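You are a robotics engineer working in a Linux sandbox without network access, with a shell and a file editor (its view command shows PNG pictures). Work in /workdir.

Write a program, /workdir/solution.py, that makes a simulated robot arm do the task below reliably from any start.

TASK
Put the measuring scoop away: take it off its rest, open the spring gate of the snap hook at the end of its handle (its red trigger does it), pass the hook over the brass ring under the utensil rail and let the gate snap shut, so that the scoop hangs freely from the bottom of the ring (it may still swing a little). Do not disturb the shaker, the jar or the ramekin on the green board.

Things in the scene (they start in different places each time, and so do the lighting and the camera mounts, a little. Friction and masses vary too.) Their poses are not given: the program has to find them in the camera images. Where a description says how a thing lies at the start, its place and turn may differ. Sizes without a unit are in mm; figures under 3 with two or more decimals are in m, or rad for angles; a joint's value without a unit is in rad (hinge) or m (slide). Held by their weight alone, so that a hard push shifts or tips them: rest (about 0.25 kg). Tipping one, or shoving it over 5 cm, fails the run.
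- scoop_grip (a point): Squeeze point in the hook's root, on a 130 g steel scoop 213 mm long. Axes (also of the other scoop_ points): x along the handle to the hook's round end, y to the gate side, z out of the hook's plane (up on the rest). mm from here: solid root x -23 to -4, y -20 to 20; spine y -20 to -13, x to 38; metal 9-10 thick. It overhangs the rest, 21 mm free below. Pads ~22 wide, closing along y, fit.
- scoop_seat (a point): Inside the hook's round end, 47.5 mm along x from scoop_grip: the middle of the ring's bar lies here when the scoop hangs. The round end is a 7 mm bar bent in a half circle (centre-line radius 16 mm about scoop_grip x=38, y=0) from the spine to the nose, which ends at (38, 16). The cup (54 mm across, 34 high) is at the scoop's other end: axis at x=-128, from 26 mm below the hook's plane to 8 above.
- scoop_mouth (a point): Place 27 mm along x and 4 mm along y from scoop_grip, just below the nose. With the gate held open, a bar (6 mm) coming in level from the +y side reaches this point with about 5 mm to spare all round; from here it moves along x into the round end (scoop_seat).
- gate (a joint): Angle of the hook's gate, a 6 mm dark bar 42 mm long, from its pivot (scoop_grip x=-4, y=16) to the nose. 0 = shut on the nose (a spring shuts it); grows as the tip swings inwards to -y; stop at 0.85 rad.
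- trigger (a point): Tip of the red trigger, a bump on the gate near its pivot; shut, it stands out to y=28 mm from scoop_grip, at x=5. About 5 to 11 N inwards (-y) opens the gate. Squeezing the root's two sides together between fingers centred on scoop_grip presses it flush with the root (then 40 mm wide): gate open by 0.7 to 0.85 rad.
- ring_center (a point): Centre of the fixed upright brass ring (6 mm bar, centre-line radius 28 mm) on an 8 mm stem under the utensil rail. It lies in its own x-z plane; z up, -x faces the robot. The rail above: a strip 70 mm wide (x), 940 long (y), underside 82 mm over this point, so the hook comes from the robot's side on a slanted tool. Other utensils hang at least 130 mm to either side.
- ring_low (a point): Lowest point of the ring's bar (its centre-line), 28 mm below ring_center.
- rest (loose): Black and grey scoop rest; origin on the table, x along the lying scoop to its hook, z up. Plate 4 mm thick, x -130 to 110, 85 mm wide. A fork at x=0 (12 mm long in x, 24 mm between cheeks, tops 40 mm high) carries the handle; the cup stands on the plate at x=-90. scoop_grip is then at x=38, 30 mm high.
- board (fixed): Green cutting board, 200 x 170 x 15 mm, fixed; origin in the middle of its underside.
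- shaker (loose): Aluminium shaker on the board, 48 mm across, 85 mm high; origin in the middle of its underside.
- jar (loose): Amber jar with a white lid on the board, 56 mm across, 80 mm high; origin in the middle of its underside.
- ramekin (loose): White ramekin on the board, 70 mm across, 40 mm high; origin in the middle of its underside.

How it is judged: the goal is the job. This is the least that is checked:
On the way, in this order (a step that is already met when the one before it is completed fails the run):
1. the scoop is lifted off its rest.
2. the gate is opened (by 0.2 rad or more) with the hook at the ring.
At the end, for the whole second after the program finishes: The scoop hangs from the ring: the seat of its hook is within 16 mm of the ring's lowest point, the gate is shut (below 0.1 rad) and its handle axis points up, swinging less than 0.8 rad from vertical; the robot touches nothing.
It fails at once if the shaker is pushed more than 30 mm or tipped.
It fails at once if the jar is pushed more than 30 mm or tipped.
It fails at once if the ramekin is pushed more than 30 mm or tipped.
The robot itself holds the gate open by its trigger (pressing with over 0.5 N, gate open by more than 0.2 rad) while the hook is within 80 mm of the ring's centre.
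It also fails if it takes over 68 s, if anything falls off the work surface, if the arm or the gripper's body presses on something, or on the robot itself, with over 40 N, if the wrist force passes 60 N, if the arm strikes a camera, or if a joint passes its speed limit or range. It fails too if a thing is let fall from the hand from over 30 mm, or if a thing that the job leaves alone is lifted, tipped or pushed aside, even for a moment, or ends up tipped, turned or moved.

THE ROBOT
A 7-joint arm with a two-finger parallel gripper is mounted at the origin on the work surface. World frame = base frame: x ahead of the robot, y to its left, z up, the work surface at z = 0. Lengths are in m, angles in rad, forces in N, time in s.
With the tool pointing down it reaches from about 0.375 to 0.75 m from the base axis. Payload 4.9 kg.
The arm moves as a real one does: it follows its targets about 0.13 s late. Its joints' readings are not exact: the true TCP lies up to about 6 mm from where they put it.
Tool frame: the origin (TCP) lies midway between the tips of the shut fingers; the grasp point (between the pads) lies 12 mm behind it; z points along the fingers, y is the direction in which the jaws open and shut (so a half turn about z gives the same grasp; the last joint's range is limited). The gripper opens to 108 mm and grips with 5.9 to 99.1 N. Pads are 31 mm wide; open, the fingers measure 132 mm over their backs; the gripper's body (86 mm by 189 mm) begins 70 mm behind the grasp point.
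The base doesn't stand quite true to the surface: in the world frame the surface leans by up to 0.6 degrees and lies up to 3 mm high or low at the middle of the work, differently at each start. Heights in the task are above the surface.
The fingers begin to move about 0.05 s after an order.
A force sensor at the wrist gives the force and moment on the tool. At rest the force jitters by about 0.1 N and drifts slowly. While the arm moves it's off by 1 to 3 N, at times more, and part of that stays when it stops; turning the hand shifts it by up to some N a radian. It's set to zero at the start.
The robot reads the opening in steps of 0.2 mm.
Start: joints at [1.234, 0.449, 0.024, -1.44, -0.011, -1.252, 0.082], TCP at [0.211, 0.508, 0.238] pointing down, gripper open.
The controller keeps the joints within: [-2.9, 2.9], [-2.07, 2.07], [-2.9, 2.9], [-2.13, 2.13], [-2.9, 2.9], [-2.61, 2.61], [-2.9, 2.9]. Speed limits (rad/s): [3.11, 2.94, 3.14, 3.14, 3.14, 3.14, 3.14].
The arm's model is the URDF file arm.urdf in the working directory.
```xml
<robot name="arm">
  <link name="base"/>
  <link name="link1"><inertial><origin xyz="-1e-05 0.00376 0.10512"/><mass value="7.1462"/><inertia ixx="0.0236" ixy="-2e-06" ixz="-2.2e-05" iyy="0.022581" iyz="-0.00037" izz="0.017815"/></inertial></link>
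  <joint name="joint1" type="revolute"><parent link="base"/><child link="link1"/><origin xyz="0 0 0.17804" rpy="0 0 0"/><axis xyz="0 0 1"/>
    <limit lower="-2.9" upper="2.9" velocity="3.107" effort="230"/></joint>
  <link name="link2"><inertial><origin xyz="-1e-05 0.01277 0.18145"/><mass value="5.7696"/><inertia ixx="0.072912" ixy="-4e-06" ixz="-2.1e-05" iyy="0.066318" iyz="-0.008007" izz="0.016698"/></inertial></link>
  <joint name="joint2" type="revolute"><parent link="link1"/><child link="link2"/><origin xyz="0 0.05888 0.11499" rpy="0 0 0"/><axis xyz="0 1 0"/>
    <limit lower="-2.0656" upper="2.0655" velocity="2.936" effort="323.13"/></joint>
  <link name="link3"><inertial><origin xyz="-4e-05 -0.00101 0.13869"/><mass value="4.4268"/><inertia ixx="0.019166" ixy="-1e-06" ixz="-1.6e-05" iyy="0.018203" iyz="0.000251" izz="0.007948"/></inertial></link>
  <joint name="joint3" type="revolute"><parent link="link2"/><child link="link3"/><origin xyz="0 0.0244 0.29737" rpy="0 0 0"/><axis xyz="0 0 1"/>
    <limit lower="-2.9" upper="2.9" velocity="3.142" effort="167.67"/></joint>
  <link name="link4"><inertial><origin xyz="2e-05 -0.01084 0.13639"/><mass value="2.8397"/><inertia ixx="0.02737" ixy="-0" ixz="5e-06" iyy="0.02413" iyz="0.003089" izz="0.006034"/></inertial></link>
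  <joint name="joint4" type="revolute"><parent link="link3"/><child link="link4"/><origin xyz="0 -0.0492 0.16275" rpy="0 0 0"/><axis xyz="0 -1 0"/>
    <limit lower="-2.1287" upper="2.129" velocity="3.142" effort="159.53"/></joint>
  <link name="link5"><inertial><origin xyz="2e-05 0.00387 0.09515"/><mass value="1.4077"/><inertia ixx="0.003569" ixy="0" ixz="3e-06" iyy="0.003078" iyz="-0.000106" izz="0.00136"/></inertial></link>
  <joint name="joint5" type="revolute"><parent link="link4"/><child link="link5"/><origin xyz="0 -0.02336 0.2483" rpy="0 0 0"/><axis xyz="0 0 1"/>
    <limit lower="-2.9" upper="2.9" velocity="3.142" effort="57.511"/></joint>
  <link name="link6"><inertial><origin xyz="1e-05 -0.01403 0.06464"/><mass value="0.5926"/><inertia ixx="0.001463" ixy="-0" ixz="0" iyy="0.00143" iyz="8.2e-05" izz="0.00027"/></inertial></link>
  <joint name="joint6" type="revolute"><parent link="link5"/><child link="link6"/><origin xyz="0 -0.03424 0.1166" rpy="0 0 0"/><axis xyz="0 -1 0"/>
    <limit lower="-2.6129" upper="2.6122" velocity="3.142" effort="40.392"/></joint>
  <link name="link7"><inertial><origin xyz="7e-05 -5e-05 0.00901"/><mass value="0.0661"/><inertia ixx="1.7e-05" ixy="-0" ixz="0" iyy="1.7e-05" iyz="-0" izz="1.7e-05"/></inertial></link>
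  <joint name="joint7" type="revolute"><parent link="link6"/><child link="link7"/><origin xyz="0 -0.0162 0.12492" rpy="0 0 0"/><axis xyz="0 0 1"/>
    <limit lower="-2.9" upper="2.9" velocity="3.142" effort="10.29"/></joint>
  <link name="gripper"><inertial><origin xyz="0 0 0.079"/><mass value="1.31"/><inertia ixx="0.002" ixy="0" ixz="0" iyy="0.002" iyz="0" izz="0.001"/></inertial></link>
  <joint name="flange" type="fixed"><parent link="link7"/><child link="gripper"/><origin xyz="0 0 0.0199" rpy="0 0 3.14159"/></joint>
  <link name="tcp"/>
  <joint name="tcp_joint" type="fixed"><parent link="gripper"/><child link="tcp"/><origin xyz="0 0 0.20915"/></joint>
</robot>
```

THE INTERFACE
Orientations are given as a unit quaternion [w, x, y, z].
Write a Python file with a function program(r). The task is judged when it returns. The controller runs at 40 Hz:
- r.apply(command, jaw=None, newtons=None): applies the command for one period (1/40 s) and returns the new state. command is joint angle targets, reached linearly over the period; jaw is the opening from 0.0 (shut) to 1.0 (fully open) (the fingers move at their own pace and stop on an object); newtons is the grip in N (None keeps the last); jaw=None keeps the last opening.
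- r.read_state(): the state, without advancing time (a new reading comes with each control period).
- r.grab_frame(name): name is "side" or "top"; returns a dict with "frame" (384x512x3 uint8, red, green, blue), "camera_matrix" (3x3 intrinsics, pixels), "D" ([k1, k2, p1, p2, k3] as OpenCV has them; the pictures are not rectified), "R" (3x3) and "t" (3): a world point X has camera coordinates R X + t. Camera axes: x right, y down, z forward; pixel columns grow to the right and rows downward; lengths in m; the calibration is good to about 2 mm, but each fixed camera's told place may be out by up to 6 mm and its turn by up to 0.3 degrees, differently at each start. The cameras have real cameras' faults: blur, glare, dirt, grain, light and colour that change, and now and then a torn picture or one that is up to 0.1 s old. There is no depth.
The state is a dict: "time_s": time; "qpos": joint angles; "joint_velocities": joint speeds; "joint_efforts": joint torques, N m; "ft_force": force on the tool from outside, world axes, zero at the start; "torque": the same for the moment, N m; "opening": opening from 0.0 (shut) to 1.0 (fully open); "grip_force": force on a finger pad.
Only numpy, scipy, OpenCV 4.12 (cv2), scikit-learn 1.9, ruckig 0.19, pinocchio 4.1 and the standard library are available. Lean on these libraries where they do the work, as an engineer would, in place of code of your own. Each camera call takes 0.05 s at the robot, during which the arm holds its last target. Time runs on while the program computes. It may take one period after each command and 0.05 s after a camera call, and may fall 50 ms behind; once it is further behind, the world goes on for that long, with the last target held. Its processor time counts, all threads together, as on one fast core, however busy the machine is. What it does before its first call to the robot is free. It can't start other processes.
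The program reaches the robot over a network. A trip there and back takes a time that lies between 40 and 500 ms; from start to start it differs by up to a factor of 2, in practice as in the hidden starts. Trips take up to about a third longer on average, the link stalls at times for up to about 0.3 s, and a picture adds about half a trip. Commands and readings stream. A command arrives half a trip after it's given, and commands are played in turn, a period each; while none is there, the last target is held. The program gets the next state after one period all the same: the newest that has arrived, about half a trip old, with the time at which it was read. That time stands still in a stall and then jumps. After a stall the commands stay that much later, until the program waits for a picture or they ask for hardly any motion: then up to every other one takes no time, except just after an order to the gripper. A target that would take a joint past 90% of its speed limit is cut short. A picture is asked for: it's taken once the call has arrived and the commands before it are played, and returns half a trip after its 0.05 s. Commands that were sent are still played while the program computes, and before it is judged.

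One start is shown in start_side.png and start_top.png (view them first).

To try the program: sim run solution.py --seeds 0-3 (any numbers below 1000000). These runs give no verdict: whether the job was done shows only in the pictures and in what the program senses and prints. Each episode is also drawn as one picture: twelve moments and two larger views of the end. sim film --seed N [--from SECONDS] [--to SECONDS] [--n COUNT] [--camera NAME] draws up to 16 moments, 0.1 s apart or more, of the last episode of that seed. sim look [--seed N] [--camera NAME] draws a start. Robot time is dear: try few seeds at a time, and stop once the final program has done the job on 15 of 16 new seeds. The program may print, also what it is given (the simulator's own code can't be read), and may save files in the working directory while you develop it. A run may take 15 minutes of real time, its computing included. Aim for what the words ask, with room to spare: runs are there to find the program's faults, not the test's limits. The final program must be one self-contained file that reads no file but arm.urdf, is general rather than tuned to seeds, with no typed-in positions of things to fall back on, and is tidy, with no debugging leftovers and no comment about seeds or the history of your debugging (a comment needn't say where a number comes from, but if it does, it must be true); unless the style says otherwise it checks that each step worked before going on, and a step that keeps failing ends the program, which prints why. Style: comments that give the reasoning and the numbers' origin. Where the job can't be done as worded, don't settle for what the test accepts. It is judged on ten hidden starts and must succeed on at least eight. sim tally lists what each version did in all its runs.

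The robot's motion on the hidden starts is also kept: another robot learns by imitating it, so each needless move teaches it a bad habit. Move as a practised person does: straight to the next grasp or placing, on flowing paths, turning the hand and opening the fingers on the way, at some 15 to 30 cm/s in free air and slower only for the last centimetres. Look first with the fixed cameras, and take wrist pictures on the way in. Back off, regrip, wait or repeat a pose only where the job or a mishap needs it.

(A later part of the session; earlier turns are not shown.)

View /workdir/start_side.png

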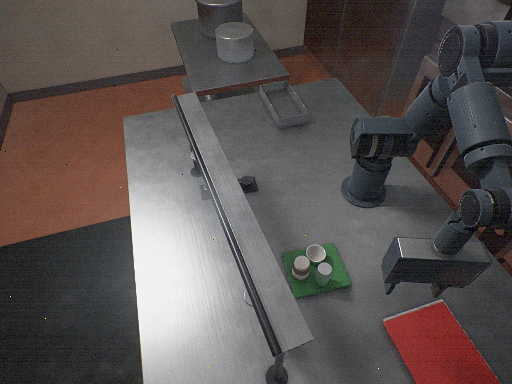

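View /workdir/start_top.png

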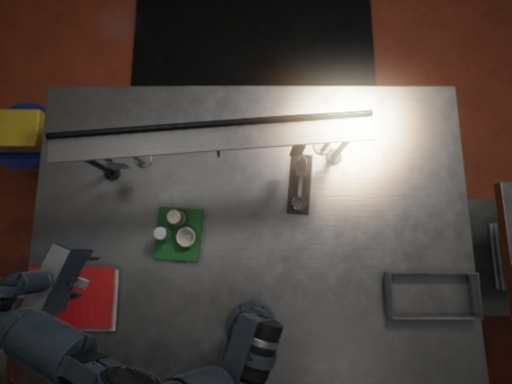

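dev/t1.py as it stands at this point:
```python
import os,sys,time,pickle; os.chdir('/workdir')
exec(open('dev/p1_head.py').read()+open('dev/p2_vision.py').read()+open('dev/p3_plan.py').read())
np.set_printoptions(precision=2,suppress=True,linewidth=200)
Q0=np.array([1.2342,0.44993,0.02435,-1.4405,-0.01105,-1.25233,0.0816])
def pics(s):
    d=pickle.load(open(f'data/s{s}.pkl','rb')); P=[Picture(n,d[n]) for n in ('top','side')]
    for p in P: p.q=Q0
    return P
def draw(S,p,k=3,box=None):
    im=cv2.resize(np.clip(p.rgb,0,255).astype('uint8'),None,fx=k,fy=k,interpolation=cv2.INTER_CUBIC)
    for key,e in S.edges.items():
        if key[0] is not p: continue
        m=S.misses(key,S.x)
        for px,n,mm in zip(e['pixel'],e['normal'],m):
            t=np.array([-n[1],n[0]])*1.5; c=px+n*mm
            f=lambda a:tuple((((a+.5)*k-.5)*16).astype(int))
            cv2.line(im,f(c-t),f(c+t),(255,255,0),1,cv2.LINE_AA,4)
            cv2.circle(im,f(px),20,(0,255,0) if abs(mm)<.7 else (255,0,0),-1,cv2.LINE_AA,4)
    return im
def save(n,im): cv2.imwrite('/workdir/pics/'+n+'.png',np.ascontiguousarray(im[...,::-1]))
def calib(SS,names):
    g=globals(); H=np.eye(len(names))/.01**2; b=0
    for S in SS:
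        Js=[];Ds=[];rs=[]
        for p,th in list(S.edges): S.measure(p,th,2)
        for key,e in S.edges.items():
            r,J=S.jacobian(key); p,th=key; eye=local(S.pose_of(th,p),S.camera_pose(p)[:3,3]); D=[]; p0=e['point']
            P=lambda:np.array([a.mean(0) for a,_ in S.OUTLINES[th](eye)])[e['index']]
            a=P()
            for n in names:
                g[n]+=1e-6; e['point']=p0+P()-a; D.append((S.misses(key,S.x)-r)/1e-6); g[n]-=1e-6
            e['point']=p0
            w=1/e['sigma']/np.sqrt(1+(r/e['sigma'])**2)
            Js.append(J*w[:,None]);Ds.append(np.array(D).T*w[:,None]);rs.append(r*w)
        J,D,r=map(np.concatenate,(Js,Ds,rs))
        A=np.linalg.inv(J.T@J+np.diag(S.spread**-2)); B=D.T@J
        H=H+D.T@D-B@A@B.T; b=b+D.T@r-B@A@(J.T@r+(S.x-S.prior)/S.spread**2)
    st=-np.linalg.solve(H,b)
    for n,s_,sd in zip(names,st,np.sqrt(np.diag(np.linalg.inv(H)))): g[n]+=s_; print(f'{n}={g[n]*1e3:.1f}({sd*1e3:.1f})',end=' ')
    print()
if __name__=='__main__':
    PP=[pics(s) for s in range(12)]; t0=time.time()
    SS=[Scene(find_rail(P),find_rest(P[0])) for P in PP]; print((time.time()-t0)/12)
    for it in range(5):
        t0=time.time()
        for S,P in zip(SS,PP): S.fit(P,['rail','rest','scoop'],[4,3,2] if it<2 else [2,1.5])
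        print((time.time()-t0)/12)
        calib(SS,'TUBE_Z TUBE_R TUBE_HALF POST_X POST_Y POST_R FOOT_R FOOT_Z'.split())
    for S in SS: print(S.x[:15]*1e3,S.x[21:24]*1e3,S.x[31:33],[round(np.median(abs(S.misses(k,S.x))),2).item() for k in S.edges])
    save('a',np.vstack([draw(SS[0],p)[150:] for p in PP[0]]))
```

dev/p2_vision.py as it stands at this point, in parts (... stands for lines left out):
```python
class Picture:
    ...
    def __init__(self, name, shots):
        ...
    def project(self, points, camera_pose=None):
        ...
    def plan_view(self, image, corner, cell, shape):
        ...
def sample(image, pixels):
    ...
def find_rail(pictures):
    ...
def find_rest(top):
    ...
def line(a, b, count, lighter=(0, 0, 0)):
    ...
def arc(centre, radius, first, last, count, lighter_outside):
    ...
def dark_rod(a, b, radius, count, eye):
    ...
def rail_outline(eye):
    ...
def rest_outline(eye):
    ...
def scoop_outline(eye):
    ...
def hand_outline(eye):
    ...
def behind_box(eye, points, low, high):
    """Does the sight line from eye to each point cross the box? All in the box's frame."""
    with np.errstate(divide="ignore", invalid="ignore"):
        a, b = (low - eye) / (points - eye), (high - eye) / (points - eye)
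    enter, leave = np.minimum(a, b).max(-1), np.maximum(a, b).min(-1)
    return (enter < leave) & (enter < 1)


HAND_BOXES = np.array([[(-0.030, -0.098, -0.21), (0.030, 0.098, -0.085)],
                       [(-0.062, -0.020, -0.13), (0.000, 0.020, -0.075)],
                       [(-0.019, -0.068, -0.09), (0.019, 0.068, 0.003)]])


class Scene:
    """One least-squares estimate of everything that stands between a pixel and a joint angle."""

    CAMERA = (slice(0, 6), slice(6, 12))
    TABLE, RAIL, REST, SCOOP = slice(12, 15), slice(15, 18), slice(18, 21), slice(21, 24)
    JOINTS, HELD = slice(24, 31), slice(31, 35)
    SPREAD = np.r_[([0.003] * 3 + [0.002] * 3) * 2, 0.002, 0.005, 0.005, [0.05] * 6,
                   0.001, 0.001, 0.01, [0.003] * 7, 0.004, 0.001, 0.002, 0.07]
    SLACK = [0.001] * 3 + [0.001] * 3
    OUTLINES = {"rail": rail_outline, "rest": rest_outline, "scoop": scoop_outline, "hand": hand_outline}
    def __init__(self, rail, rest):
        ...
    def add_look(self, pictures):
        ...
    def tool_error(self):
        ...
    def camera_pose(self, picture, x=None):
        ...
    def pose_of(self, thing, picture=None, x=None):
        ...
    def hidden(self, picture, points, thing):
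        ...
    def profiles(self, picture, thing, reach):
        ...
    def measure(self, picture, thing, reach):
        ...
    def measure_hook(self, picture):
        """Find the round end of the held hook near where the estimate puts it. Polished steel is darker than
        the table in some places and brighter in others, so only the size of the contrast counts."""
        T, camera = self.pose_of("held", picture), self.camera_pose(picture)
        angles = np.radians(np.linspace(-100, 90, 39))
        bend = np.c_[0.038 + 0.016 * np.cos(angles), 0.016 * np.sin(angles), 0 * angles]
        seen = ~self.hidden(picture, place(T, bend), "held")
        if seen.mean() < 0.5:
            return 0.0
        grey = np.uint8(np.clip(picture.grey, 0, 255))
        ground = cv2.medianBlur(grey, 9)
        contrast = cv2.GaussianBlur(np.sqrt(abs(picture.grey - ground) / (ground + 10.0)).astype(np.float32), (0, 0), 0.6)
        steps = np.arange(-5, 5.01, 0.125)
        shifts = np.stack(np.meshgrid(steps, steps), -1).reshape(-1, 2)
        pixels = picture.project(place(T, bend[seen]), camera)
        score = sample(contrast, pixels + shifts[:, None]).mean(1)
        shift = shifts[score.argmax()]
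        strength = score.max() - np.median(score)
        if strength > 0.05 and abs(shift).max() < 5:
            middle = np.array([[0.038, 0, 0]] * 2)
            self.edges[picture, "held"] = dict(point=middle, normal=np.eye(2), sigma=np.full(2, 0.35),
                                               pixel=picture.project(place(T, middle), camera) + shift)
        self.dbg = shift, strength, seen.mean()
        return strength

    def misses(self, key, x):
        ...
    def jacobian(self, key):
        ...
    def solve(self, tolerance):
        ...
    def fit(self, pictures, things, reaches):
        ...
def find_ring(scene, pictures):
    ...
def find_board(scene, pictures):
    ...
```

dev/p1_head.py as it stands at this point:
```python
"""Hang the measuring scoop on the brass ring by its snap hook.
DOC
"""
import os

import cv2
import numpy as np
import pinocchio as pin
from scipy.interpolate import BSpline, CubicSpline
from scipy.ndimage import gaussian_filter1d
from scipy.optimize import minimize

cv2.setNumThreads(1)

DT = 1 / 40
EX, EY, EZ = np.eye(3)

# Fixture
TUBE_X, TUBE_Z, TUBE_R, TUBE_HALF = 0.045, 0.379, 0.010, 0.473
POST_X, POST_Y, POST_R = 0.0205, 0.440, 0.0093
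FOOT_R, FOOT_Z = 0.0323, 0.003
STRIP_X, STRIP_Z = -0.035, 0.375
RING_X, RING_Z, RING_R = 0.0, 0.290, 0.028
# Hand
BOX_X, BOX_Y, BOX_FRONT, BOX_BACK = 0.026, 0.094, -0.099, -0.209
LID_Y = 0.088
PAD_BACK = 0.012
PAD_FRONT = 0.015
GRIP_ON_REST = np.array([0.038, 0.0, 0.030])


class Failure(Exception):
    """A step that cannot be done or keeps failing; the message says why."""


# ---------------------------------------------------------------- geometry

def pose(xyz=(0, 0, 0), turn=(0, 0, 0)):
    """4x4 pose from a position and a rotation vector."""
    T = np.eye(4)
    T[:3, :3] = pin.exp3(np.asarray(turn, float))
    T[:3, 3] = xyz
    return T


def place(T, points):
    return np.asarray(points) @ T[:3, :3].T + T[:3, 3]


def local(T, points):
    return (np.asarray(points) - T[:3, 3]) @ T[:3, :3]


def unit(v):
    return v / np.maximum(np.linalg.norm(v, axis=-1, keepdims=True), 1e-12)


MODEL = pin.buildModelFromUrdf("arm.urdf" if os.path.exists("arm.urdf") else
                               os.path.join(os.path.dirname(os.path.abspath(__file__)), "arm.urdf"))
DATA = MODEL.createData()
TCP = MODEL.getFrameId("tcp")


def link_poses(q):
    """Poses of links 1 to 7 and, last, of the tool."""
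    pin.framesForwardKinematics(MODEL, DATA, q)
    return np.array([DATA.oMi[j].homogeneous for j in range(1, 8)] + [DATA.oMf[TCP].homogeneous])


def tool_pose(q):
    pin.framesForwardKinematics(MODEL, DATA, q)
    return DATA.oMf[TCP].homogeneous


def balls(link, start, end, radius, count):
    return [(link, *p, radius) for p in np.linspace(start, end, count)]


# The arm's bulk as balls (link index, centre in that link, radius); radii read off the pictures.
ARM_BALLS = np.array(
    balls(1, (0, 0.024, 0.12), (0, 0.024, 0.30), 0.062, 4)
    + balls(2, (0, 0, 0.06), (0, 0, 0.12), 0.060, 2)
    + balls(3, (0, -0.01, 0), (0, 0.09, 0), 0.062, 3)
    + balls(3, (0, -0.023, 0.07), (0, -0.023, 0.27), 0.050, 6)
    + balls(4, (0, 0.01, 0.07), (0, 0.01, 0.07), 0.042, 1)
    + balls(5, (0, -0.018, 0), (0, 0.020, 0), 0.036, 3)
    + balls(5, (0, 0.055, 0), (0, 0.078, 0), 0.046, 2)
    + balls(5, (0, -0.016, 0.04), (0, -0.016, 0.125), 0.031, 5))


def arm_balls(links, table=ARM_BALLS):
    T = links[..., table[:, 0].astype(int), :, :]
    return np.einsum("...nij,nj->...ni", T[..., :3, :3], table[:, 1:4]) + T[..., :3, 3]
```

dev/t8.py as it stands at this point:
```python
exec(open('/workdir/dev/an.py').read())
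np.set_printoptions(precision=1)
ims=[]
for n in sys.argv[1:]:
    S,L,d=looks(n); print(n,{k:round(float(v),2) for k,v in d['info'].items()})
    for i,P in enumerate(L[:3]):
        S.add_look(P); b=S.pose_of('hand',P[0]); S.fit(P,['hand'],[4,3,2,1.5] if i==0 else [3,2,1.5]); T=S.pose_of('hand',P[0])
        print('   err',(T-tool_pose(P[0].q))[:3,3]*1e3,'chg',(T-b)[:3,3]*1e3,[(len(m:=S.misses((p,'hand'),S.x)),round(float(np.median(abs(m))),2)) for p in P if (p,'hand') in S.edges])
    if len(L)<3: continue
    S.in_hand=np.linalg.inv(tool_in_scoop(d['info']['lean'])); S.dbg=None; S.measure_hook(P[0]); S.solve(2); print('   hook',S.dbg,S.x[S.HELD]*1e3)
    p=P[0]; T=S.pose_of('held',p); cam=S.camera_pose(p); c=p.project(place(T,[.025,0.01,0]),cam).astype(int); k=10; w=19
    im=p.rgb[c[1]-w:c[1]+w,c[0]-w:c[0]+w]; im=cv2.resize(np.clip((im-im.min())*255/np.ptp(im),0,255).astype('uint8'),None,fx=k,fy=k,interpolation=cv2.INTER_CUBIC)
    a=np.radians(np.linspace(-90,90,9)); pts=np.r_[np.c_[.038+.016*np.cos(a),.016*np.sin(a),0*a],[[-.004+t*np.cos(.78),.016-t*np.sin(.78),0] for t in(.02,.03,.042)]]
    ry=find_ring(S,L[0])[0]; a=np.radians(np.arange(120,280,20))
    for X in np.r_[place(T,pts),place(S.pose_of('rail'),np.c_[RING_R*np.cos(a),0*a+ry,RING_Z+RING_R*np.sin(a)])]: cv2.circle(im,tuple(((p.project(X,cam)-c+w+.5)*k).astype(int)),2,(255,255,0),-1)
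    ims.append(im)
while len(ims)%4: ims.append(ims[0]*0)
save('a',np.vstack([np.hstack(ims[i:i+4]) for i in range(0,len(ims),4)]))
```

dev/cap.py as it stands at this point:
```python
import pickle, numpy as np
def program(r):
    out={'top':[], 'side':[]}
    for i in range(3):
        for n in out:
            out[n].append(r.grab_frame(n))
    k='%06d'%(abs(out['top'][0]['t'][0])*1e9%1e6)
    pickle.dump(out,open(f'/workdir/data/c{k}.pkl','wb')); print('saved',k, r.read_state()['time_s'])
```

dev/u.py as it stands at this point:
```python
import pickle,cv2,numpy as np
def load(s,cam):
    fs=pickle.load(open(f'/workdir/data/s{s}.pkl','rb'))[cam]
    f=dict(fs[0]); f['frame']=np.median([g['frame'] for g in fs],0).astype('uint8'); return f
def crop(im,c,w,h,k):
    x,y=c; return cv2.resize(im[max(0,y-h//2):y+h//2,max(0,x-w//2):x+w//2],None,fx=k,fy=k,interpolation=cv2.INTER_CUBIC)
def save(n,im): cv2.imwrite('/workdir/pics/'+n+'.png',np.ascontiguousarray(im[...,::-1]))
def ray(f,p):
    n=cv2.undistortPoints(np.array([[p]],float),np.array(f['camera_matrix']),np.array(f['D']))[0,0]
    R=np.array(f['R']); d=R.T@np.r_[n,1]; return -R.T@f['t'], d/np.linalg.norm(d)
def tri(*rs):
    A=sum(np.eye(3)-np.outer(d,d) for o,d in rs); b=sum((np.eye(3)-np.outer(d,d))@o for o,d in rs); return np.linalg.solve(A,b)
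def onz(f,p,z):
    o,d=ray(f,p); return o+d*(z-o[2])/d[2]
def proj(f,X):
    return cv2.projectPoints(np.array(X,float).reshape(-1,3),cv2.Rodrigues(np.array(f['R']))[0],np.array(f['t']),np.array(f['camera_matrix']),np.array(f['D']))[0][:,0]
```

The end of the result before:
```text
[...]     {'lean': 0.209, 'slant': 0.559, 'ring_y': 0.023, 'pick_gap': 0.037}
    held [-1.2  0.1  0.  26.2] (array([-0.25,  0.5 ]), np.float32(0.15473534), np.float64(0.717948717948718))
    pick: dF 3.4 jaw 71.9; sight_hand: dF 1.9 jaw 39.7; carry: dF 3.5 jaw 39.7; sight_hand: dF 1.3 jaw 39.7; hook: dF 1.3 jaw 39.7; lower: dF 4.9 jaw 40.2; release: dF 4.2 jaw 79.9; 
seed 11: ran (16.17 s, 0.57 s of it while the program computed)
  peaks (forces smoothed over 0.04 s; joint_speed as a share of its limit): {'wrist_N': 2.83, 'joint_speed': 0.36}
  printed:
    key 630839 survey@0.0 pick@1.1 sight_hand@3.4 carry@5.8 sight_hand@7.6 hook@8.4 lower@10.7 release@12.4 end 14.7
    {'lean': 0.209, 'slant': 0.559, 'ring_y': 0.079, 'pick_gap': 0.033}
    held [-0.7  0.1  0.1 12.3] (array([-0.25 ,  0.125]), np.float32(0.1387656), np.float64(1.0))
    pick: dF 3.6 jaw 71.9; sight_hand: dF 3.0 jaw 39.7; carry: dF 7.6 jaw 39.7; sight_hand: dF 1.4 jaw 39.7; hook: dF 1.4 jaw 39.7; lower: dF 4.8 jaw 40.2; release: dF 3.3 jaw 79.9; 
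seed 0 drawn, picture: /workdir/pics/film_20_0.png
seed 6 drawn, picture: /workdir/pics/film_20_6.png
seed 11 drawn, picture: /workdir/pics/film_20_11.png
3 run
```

```bash
cd /workdir; sim film --seed 6 --from 14.3 --to 17.3 --n 16 --camera side;  sim film --seed 11 --from 13.0 --to 14.5 --n 16 --camera side
```

```text
picture: /workdir/pics/part_1_6.png
picture: /workdir/pics/part_2_11.png
```

View /workdir/pics/part_1_6.png

View /workdir/pics/film_20_11.png

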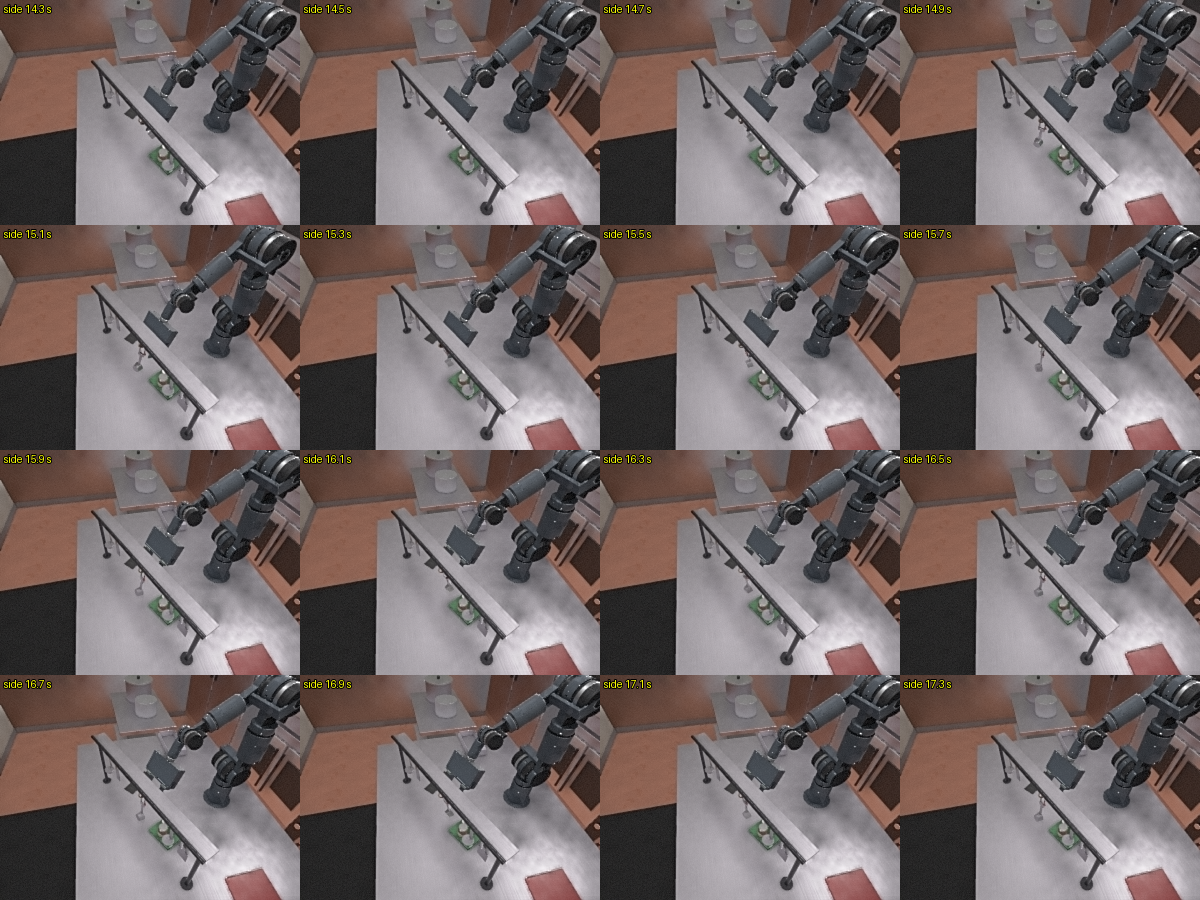

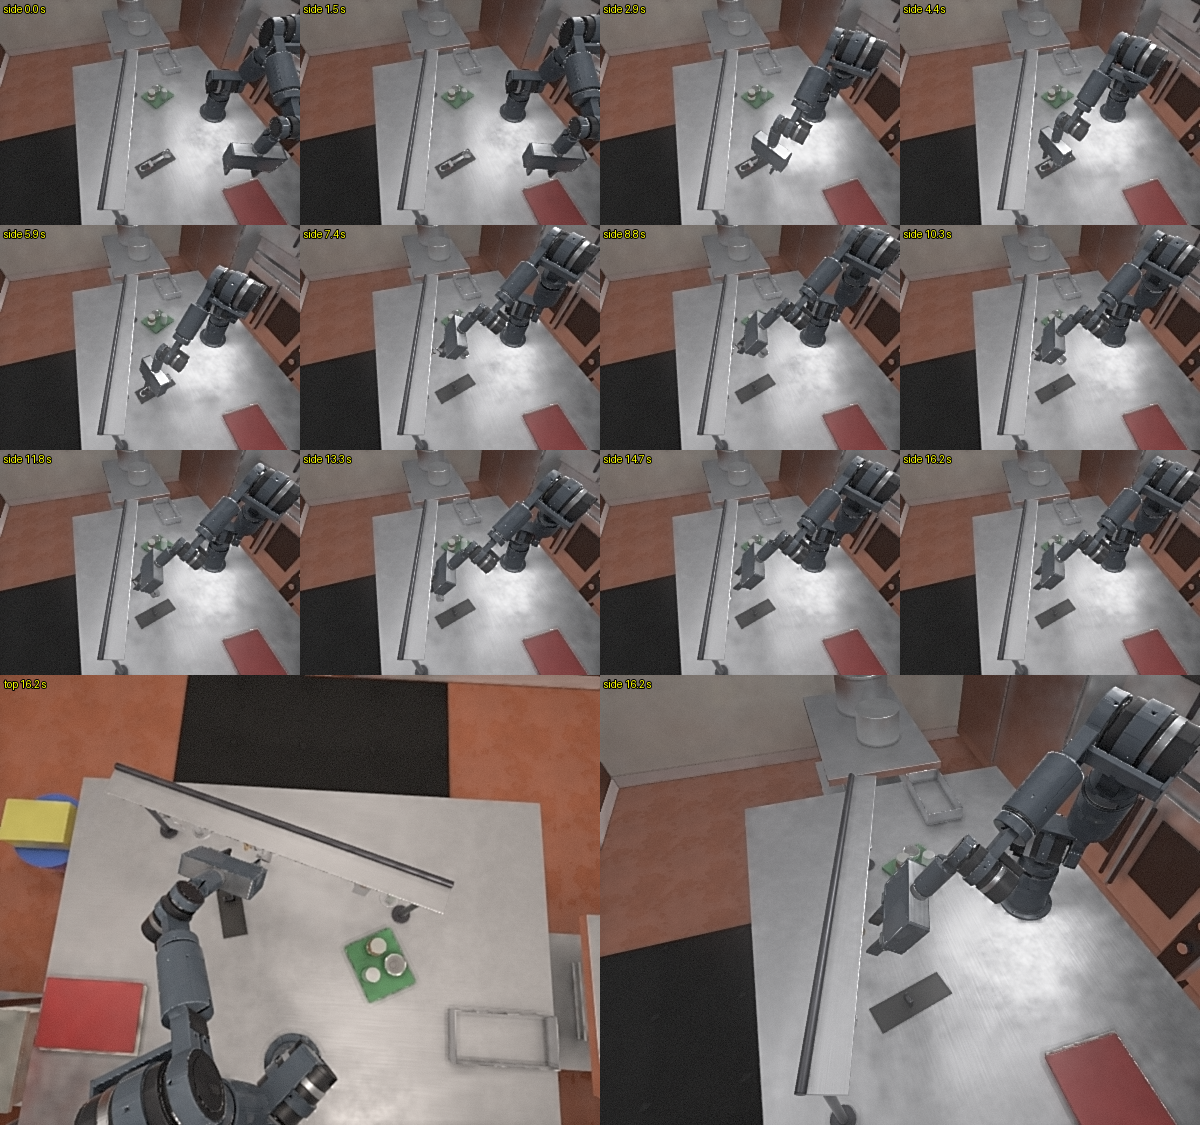

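```bash
cd /workdir/dev; python - <<'E'
s=open('p2_vision.py').read()
a=s.index('        angles = np.radians(np.linspace(-100'); b=s.index('        shift = shifts[score.argmax()]')
s=s[:a]+'''        angles = np.radians(np.linspace(-80, 85, 20))
        bars = [np.c_[0.038 + 0.016 * np.cos(angles), 0.016 * np.sin(angles), 0 * angles],
                np.linspace((0.022, -0.0165, 0), (0.038, -0.0165, 0), 4),
                (-0.004, 0.016, 0) + np.outer(np.linspace(0.018, 0.034, 10), (np.cos(GATE_OPEN), -np.sin(GATE_OPEN), 0))]
        pixels = [picture.project(place(T, bar), camera) for bar in bars]
        across = np.vstack([unit(np.gradient(p, axis=0)) @ [[0, 1], [-1, 0]] for p in pixels])
        seen = ~self.hidden(picture, place(T, np.vstack(bars)), "held")
        if seen.mean() < 0.5:
            return 0.0
        steps = np.arange(-4, 4.01, 0.125)
        shifts = np.stack(np.meshgrid(steps, steps), -1).reshape(-1, 2)
        pixels, across = np.vstack(pixels)[seen] + shifts[:, None], across[seen]
        image = cv2.GaussianBlur(np.log(picture.grey + 10), (0, 0), 0.5)
        middle = sample(image, pixels)
        left, right = (sample(image, pixels + s * across) - middle for s in (2.2, -2.2))
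        ridge = np.where(left * right > 0, np.minimum(abs(left), abs(right)), 0)
        score = np.sqrt(ridge + 0.01).mean(1)
'''+s[b:]
s=s.replace("abs(shift).max() < 5","abs(shift).max() < 4").replace("np.full(2, 0.35)","np.full(2, 0.4)").replace("0.004, 0.001, 0.002, 0.07]","0.003, 0.001, 0.002, 0.05]")
open('p2_vision.py','w').write(s)
s=open('p1_head.py').read().replace("PAD_BACK =","GATE_OPEN = 0.74\nPAD_BACK ="); open('p1_head.py','w').write(s)
s=open('t8.py').read().replace("(.78)","(.74)"); open('t8.py','w').write(s)
E
python t8.py 1_1 2_1 0_0 6_0 11_0 | grep -v err
cat > t10.py <<'E'
exec(open('/workdir/dev/an.py').read())
d=pickle.load(open('data/s0.pkl','rb'))['top'][0]; out=[]
for s in range(12,72):
    f=dict(d); f['frame']=cv2.imread(f'data/look/t{s}.png')[...,::-1]; p=Picture('top',[f]); p.q=Q0
    S=Scene(find_rail([p,p]),find_rest(p)); ry,a,b=find_ring(S,[p]); B,h=find_board(S,[p]); rail=S.pose_of('rail')
    lane=place(rail,np.linspace((-.17,ry,0),(.06,ry,0),20)); g=np.linalg.norm(np.maximum(abs(local(B,lane)[:,:2])-h,0),axis=1).min()
    out.append((g,s,local(rail,B[:3,3])[:2]-[0,ry],h*2,round(a,2),round(b,2),np.hypot(*place(rail,[0,ry,0])[:2]).round(2)))
for o in sorted(out,key=lambda o:o[0])[:10]: print(o)
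print(sorted((float(o[4]),float(o[5]),o[1]) for o in out)[:10]); print(sorted((float(o[6]),o[1]) for o in out)[:8])
E
python t10.py
```

View /workdir/pics/a.png

```text
1_1 {'lean': 0.0, 'slant': 0.7, 'ring_y': -0.01, 'pick_gap': 0.05}
   hook (array([-0.6,  0.2]), np.float32(0.18451715), np.float64(0.7647058823529411)) [-0.2  0.3 -0.2 32.9]
2_1 {'lean': 0.0, 'slant': 0.77, 'ring_y': 0.04, 'pick_gap': 0.15}
   hook (array([-0.5,  0.6]), np.float32(0.24423705), np.float64(0.7941176470588235)) [-1.4  0.3  0.2 25.7]
0_0 {'lean': 0.14, 'slant': 0.59, 'ring_y': 0.07, 'pick_gap': 0.03}
   hook (array([1.9, 0.2]), np.float32(0.15791693), np.float64(0.7647058823529411)) [  0.5  -0.8  -0.4 -76.2]
6_0 {'lean': 0.21, 'slant': 0.56, 'ring_y': 0.02, 'pick_gap': 0.04}
   hook (array([-0.5,  0.2]), np.float32(0.2121044), np.float64(0.5588235294117647)) [-0.2  0.3 -0.  26.3]
11_0 {'lean': 0.21, 'slant': 0.56, 'ring_y': 0.08, 'pick_gap': 0.03}
   hook (array([-0.4,  0.1]), np.float32(0.19668423), np.float64(0.7647058823529411)) [-0.7  0.2  0.2 14.3]
(np.float64(0.0), 24, array([-0.04,  0.01]), array([0.17, 0.2 ]), np.float32(0.48), np.float32(0.24), np.float64(0.58))
(np.float64(0.0), 34, array([-0.17,  0.08]), array([0.21, 0.17]), np.float32(0.3), np.float32(0.04), np.float64(0.65))
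(np.float64(0.0), 47, array([ 0.02, -0.09]), array([0.21, 0.18]), np.float32(0.33), np.float32(0.28), np.float64(0.54))
(np.float64(0.0), 48, array([-0.21,  0.03]), array([0.18, 0.2 ]), np.float32(0.67), np.float32(0.05), np.float64(0.69))
(np.float64(0.0), 66, array([-0.19,  0.03]), array([0.18, 0.21]), np.float32(0.86), np.float32(0.07), np.float64(0.62))
(np.float64(0.0006235153094350659), 53, array([-0.19,  0.12]), array([0.18, 0.21]), np.float32(1.11), np.float32(0.03), np.float64(0.68))
(np.float64(0.008030037314029487), 21, array([-0.14,  0.12]), array([0.2 , 0.17]), np.float32(0.16), np.float32(0.08), np.float64(0.68))
(np.float64(0.009826403776518), 41, array([-0.24, -0.17]), array([0.26, 0.23]), np.float32(0.03), np.float32(0.02), np.float64(0.65))
(np.float64(0.027014733362439675), 50, array([-0.23, -0.14]), array([0.21, 0.18]), np.float32(0.47), np.float32(0.04), np.float64(0.55))
(np.float64(0.040509047285096904), 51, array([ 0.02, -0.16]), array([0.21, 0.26]), np.float32(0.39), np.float32(0.16), np.float64(0.54))
[(0.019999999552965164, 0.009999999776482582, 36), (0.029999999329447746, 0.019999999552965164, 41), (0.15000000596046448, 0.029999999329447746, 62), (0.1599999964237213, 0.07999999821186066, 21), (0.18000000715255737, 0.03999999910593033, 38), (0.20999999344348907, 0.03999999910593033, 23), (0.23000000417232513, 0.09000000357627869, 15), (0.2800000011920929, 0.07999999821186066, 27), (0.30000001192092896, 0.03999999910593033, 34), (0.33000001311302185, 0.05000000074505806, 22)]
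[(0.53, 67), (0.54, 47), (0.54, 51), (0.55, 37), (0.55, 50), (0.56, 27), (0.57, 22), (0.58, 17)]
```

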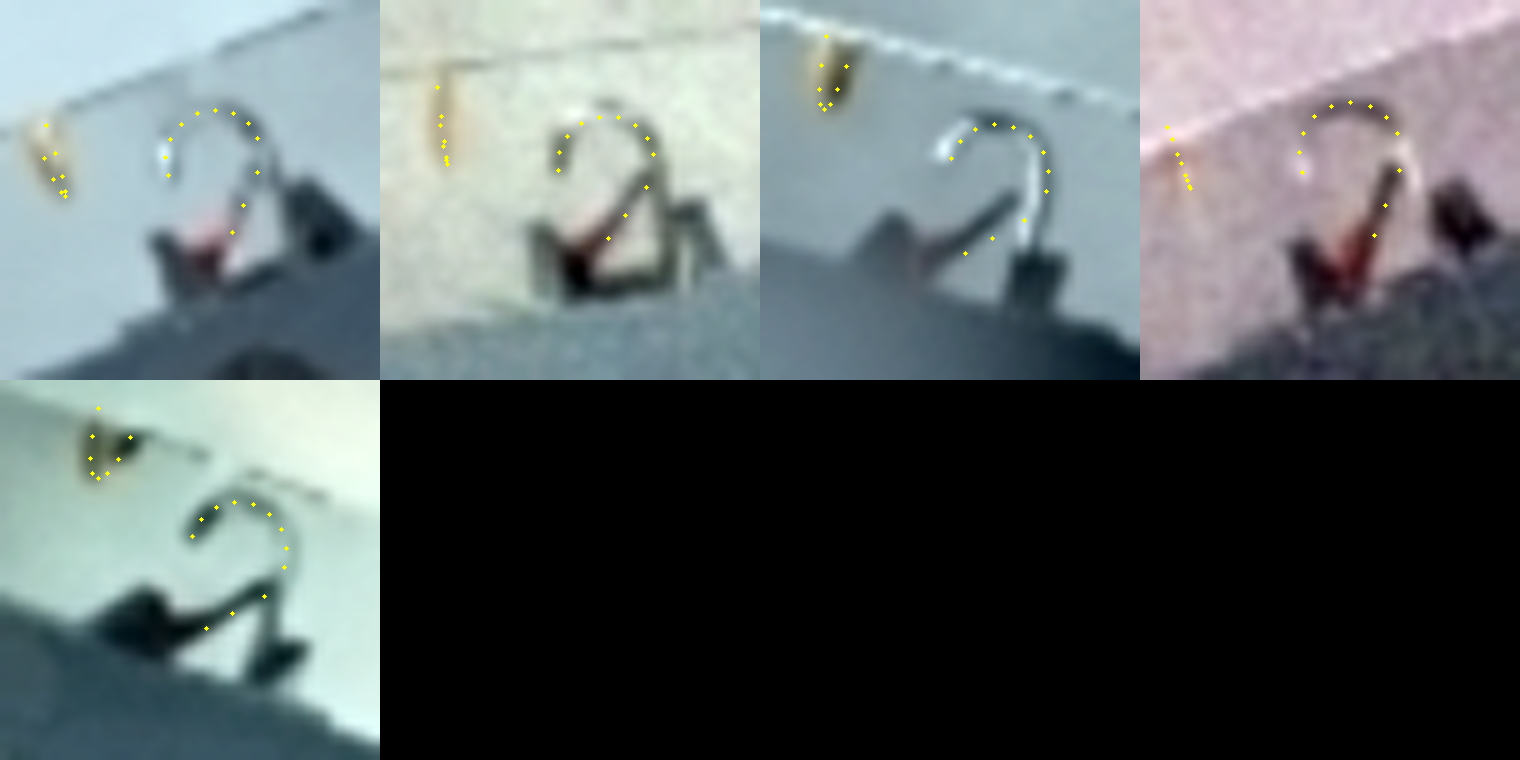

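```bash
cd /workdir; sed -i 's/    for i in range(3):/    for i in range(2):/; s/        for n in out:/        for n in (out if i else ["top"]):/' dev/cap.py; sim run dev/cap.py --seeds 67,34,60,18,14,27,59,50,24,47,48,66,36,41,21,51,37,62 > log.txt; python - <<'E'
import re,os
for s,k,tt in re.findall(r'seed (\d+):.*?saved (\d+) (\S+)',open('log.txt').read(),re.S): os.rename(f'data/c{k}.pkl',f'data/s{s}.pkl')
s=open('dev/p2_vision.py').read()
a=s.index(',\n                (-0.004, 0.016, 0) + np.outer'); b=s.index('        pixels = [picture.project(place(T, bar)')
s=s[:a]+']\n'+s[b:]; s=s.replace("np.full(2, 0.4)","np.full(2, 0.5)"); open('dev/p2_vision.py','w').write(s)
s=open('dev/p1_head.py').read().replace("GATE_OPEN = 0.74\n","").replace("PAD_FRONT = 0.015","PAD_FRONT = 0.0165"); open('dev/p1_head.py','w').write(s)
E
cat > dev/t11.py <<'E'
exec(open('/workdir/dev/an.py').read())
ims=[]
for s in [67,34,60,18,14,27,59,50,24,47,48,66,36,41,21,51,37,62]:
    P=pics(s); S=Scene(find_rail(P),find_rest(P[0])); S.fit(P,['rail','rest','scoop'],[4,3,2,1.5]); S.add_look(P); S.fit(P,['hand'],[4,3,2,1.5])
    ry,a,b=find_ring(S,P); B,h=find_board(S,P); rail=S.pose_of('rail'); g=local(rail,S.pose_of('scoop')[:3,3])
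    print(s,'ring',np.array([ry*1e3,a,b]),'r %.2f'%np.hypot(*place(rail,[0,ry,0])[:2]),'board',local(rail,B[:3,3])[:2]-[0,ry],h*2,'grip',g[:2],'r %.2f'%np.hypot(*S.pose_of('scoop')[:2,3]),'err',(S.pose_of('hand',P[0])-tool_pose(Q0))[:3,3]*1e3,[int((abs(S.misses(k,S.x))<.6).sum()) for k in S.edges])
    p=P[0]; im=draw(S,p,2); cam=S.camera_pose(p); f=lambda X:((p.project(X,cam)+.5)*2).astype(int)
    cv2.circle(im,tuple(f(place(rail,[-.028,ry,RING_Z-.01]))),12,(255,0,255),1)
    cv2.polylines(im,[f(place(B,[[h[0]*i,h[1]*j,.015] for i,j in((1,1),(1,-1),(-1,-1),(-1,1))]))],True,(255,0,0))
    cv2.polylines(im,[f(place(rail,[[x,ry+y,.09] for x,y in((.07,.027),(.07,-.027),(-.17,-.027),(-.17,.027))]))],True,(0,255,255))
    ims.append(im[190:530,250:780])
save('a',np.vstack([np.hstack(ims[i:i+3]) for i in range(0,9,3)])); save('b',np.vstack([np.hstack(ims[i:i+3]) for i in range(9,18,3)]))
E
python dev/t11.py
```

View /workdir/pics/a.png

View /workdir/pics/b.png

```text
67 ring [-65.58   0.8    0.58] r 0.54 board [-0.24  0.48] [0.21 0.18] grip [ 0.01 -0.1 ] r 0.55 err [-2.96  0.86 -1.03] [38, 11, 12, 38, 8, 7, 10, 19]
34 ring [49.2   5.3   0.76] r 0.66 board [-0.18  0.08] [0.21 0.19] grip [-0.   -0.35] r 0.60 err [-3.04  1.28 -1.63] [37, 13, 13, 35, 13, 8, 10, 16]
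60 ring [6.74 1.1  0.2 ] r 0.60 board [-0.15 -0.21] [0.2  0.18] grip [-0.03  0.35] r 0.56 err [-1.87  0.29 -1.86] [35, 15, 11, 46, 13, 6, 13, 16]
18 ring [11.12  0.79  0.03] r 0.57 board [-0.23 -0.33] [0.19 0.22] grip [-0.03  0.11] r 0.55 err [-2.64  1.62 -1.83] [40, 16, 13, 37, 4, 6, 11, 19]
14 ring [8.32 1.99 0.07] r 0.60 board [-0.23 -0.3 ] [0.19 0.2 ] grip [-0.04  0.12] r 0.54 err [-2.82  1.27 -1.14] [37, 16, 13, 45, 6, 2, 10, 17]
27 ring [51.29  2.46  0.76] r 0.55 board [-0.19 -0.18] [0.18 0.21] grip [-0.04  0.17] r 0.49 err [-2.27  0.62 -1.71] [38, 16, 12, 47, 6, 3, 10, 20]
59 ring [-53.46   0.62   0.07] r 0.65 board [-0.31 -0.2 ] [0.19 0.21] grip [-0.62 -0.37] r 0.59 err [-2.57  0.99 -0.47] [41, 8, 45, 2, 2, 6, 19]
50 ring [25.52  1.63  0.09] r 0.54 board [-0.24 -0.14] [0.21 0.17] grip [-0.05  0.27] r 0.45 err [-2.99 -0.62 -2.04] [33, 16, 13, 45, 10, 6, 12, 20]
24 ring [132.55   0.47   0.31] r 0.59 board [-0.04  0.01] [0.18 0.22] grip [-0.22 -0.41] r 0.55 err [-4.36  1.3  -2.57] [41, 16, 12, 42, 11, 12, 12, 19]
47 ring [-101.98    0.33    0.26] r 0.53 board [ 0.01 -0.08] [0.2  0.19] grip [-0.09  0.14] r 0.55 err [-1.79  2.34 -0.5 ] [33, 16, 13, 31, 12, 13, 10, 15]
48 ring [64.69  0.7   0.04] r 0.68 board [-0.21  0.03] [0.19 0.21] grip [-0.1  -0.35] r 0.62 err [-1.95  0.43 -1.44] [45, 16, 12, 28, 11, 10, 12, 14]
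66 ring [63.47  0.74  0.06] r 0.62 board [-0.19  0.04] [0.19 0.21] grip [-0.06 -0.19] r 0.51 err [-2.48 -0.26 -1.84] [38, 16, 13, 28, 10, 10, 7, 18]
36 ring [-1.3   6.75  1.21] r 0.62 board [-0.17 -0.21] [0.21 0.18] grip [-0.22  0.34] r 0.63 err [-2.19  0.73  0.08] [36, 16, 13, 43, 16, 13, 9, 17]
41 ring [-39.68   0.03   0.02] r 0.63 board [-0.18 -0.15] [0.21 0.19] grip [-0.28  0.3 ] r 0.53 err [-2.76  1.09 -1.75] [41, 16, 13, 38, 15, 11, 6, 14]
21 ring [86.67  0.21  0.06] r 0.69 board [-0.14  0.11] [0.21 0.18] grip [-0.14 -0.47] r 0.54 err [-1.69  1.86 -1.9 ] [42, 16, 13, 26, 13, 8, 9, 15]
51 ring [-51.34   5.38   0.64] r 0.55 board [ 0.04 -0.17] [0.21 0.21] grip [-0.17  0.19] r 0.56 err [-4.28  2.85 -0.82] [35, 16, 13, 43, 16, 12, 14, 21]
37 ring [-7.14  1.23  0.05] r 0.56 board [-0.15  0.22] [0.2  0.18] grip [-0.13 -0.28] r 0.50 err [-2.66  0.87 -2.09] [39, 16, 13, 36, 6, 5, 7, 20]
62 ring [73.27  3.76  0.08] r 0.71 board [-0.16 -0.56] [0.21 0.19] grip [-0.17 -0.09] r 0.49 err [-4.1   1.19 -2.27] [41, 16, 13, 25, 16, 13, 8, 20]
```

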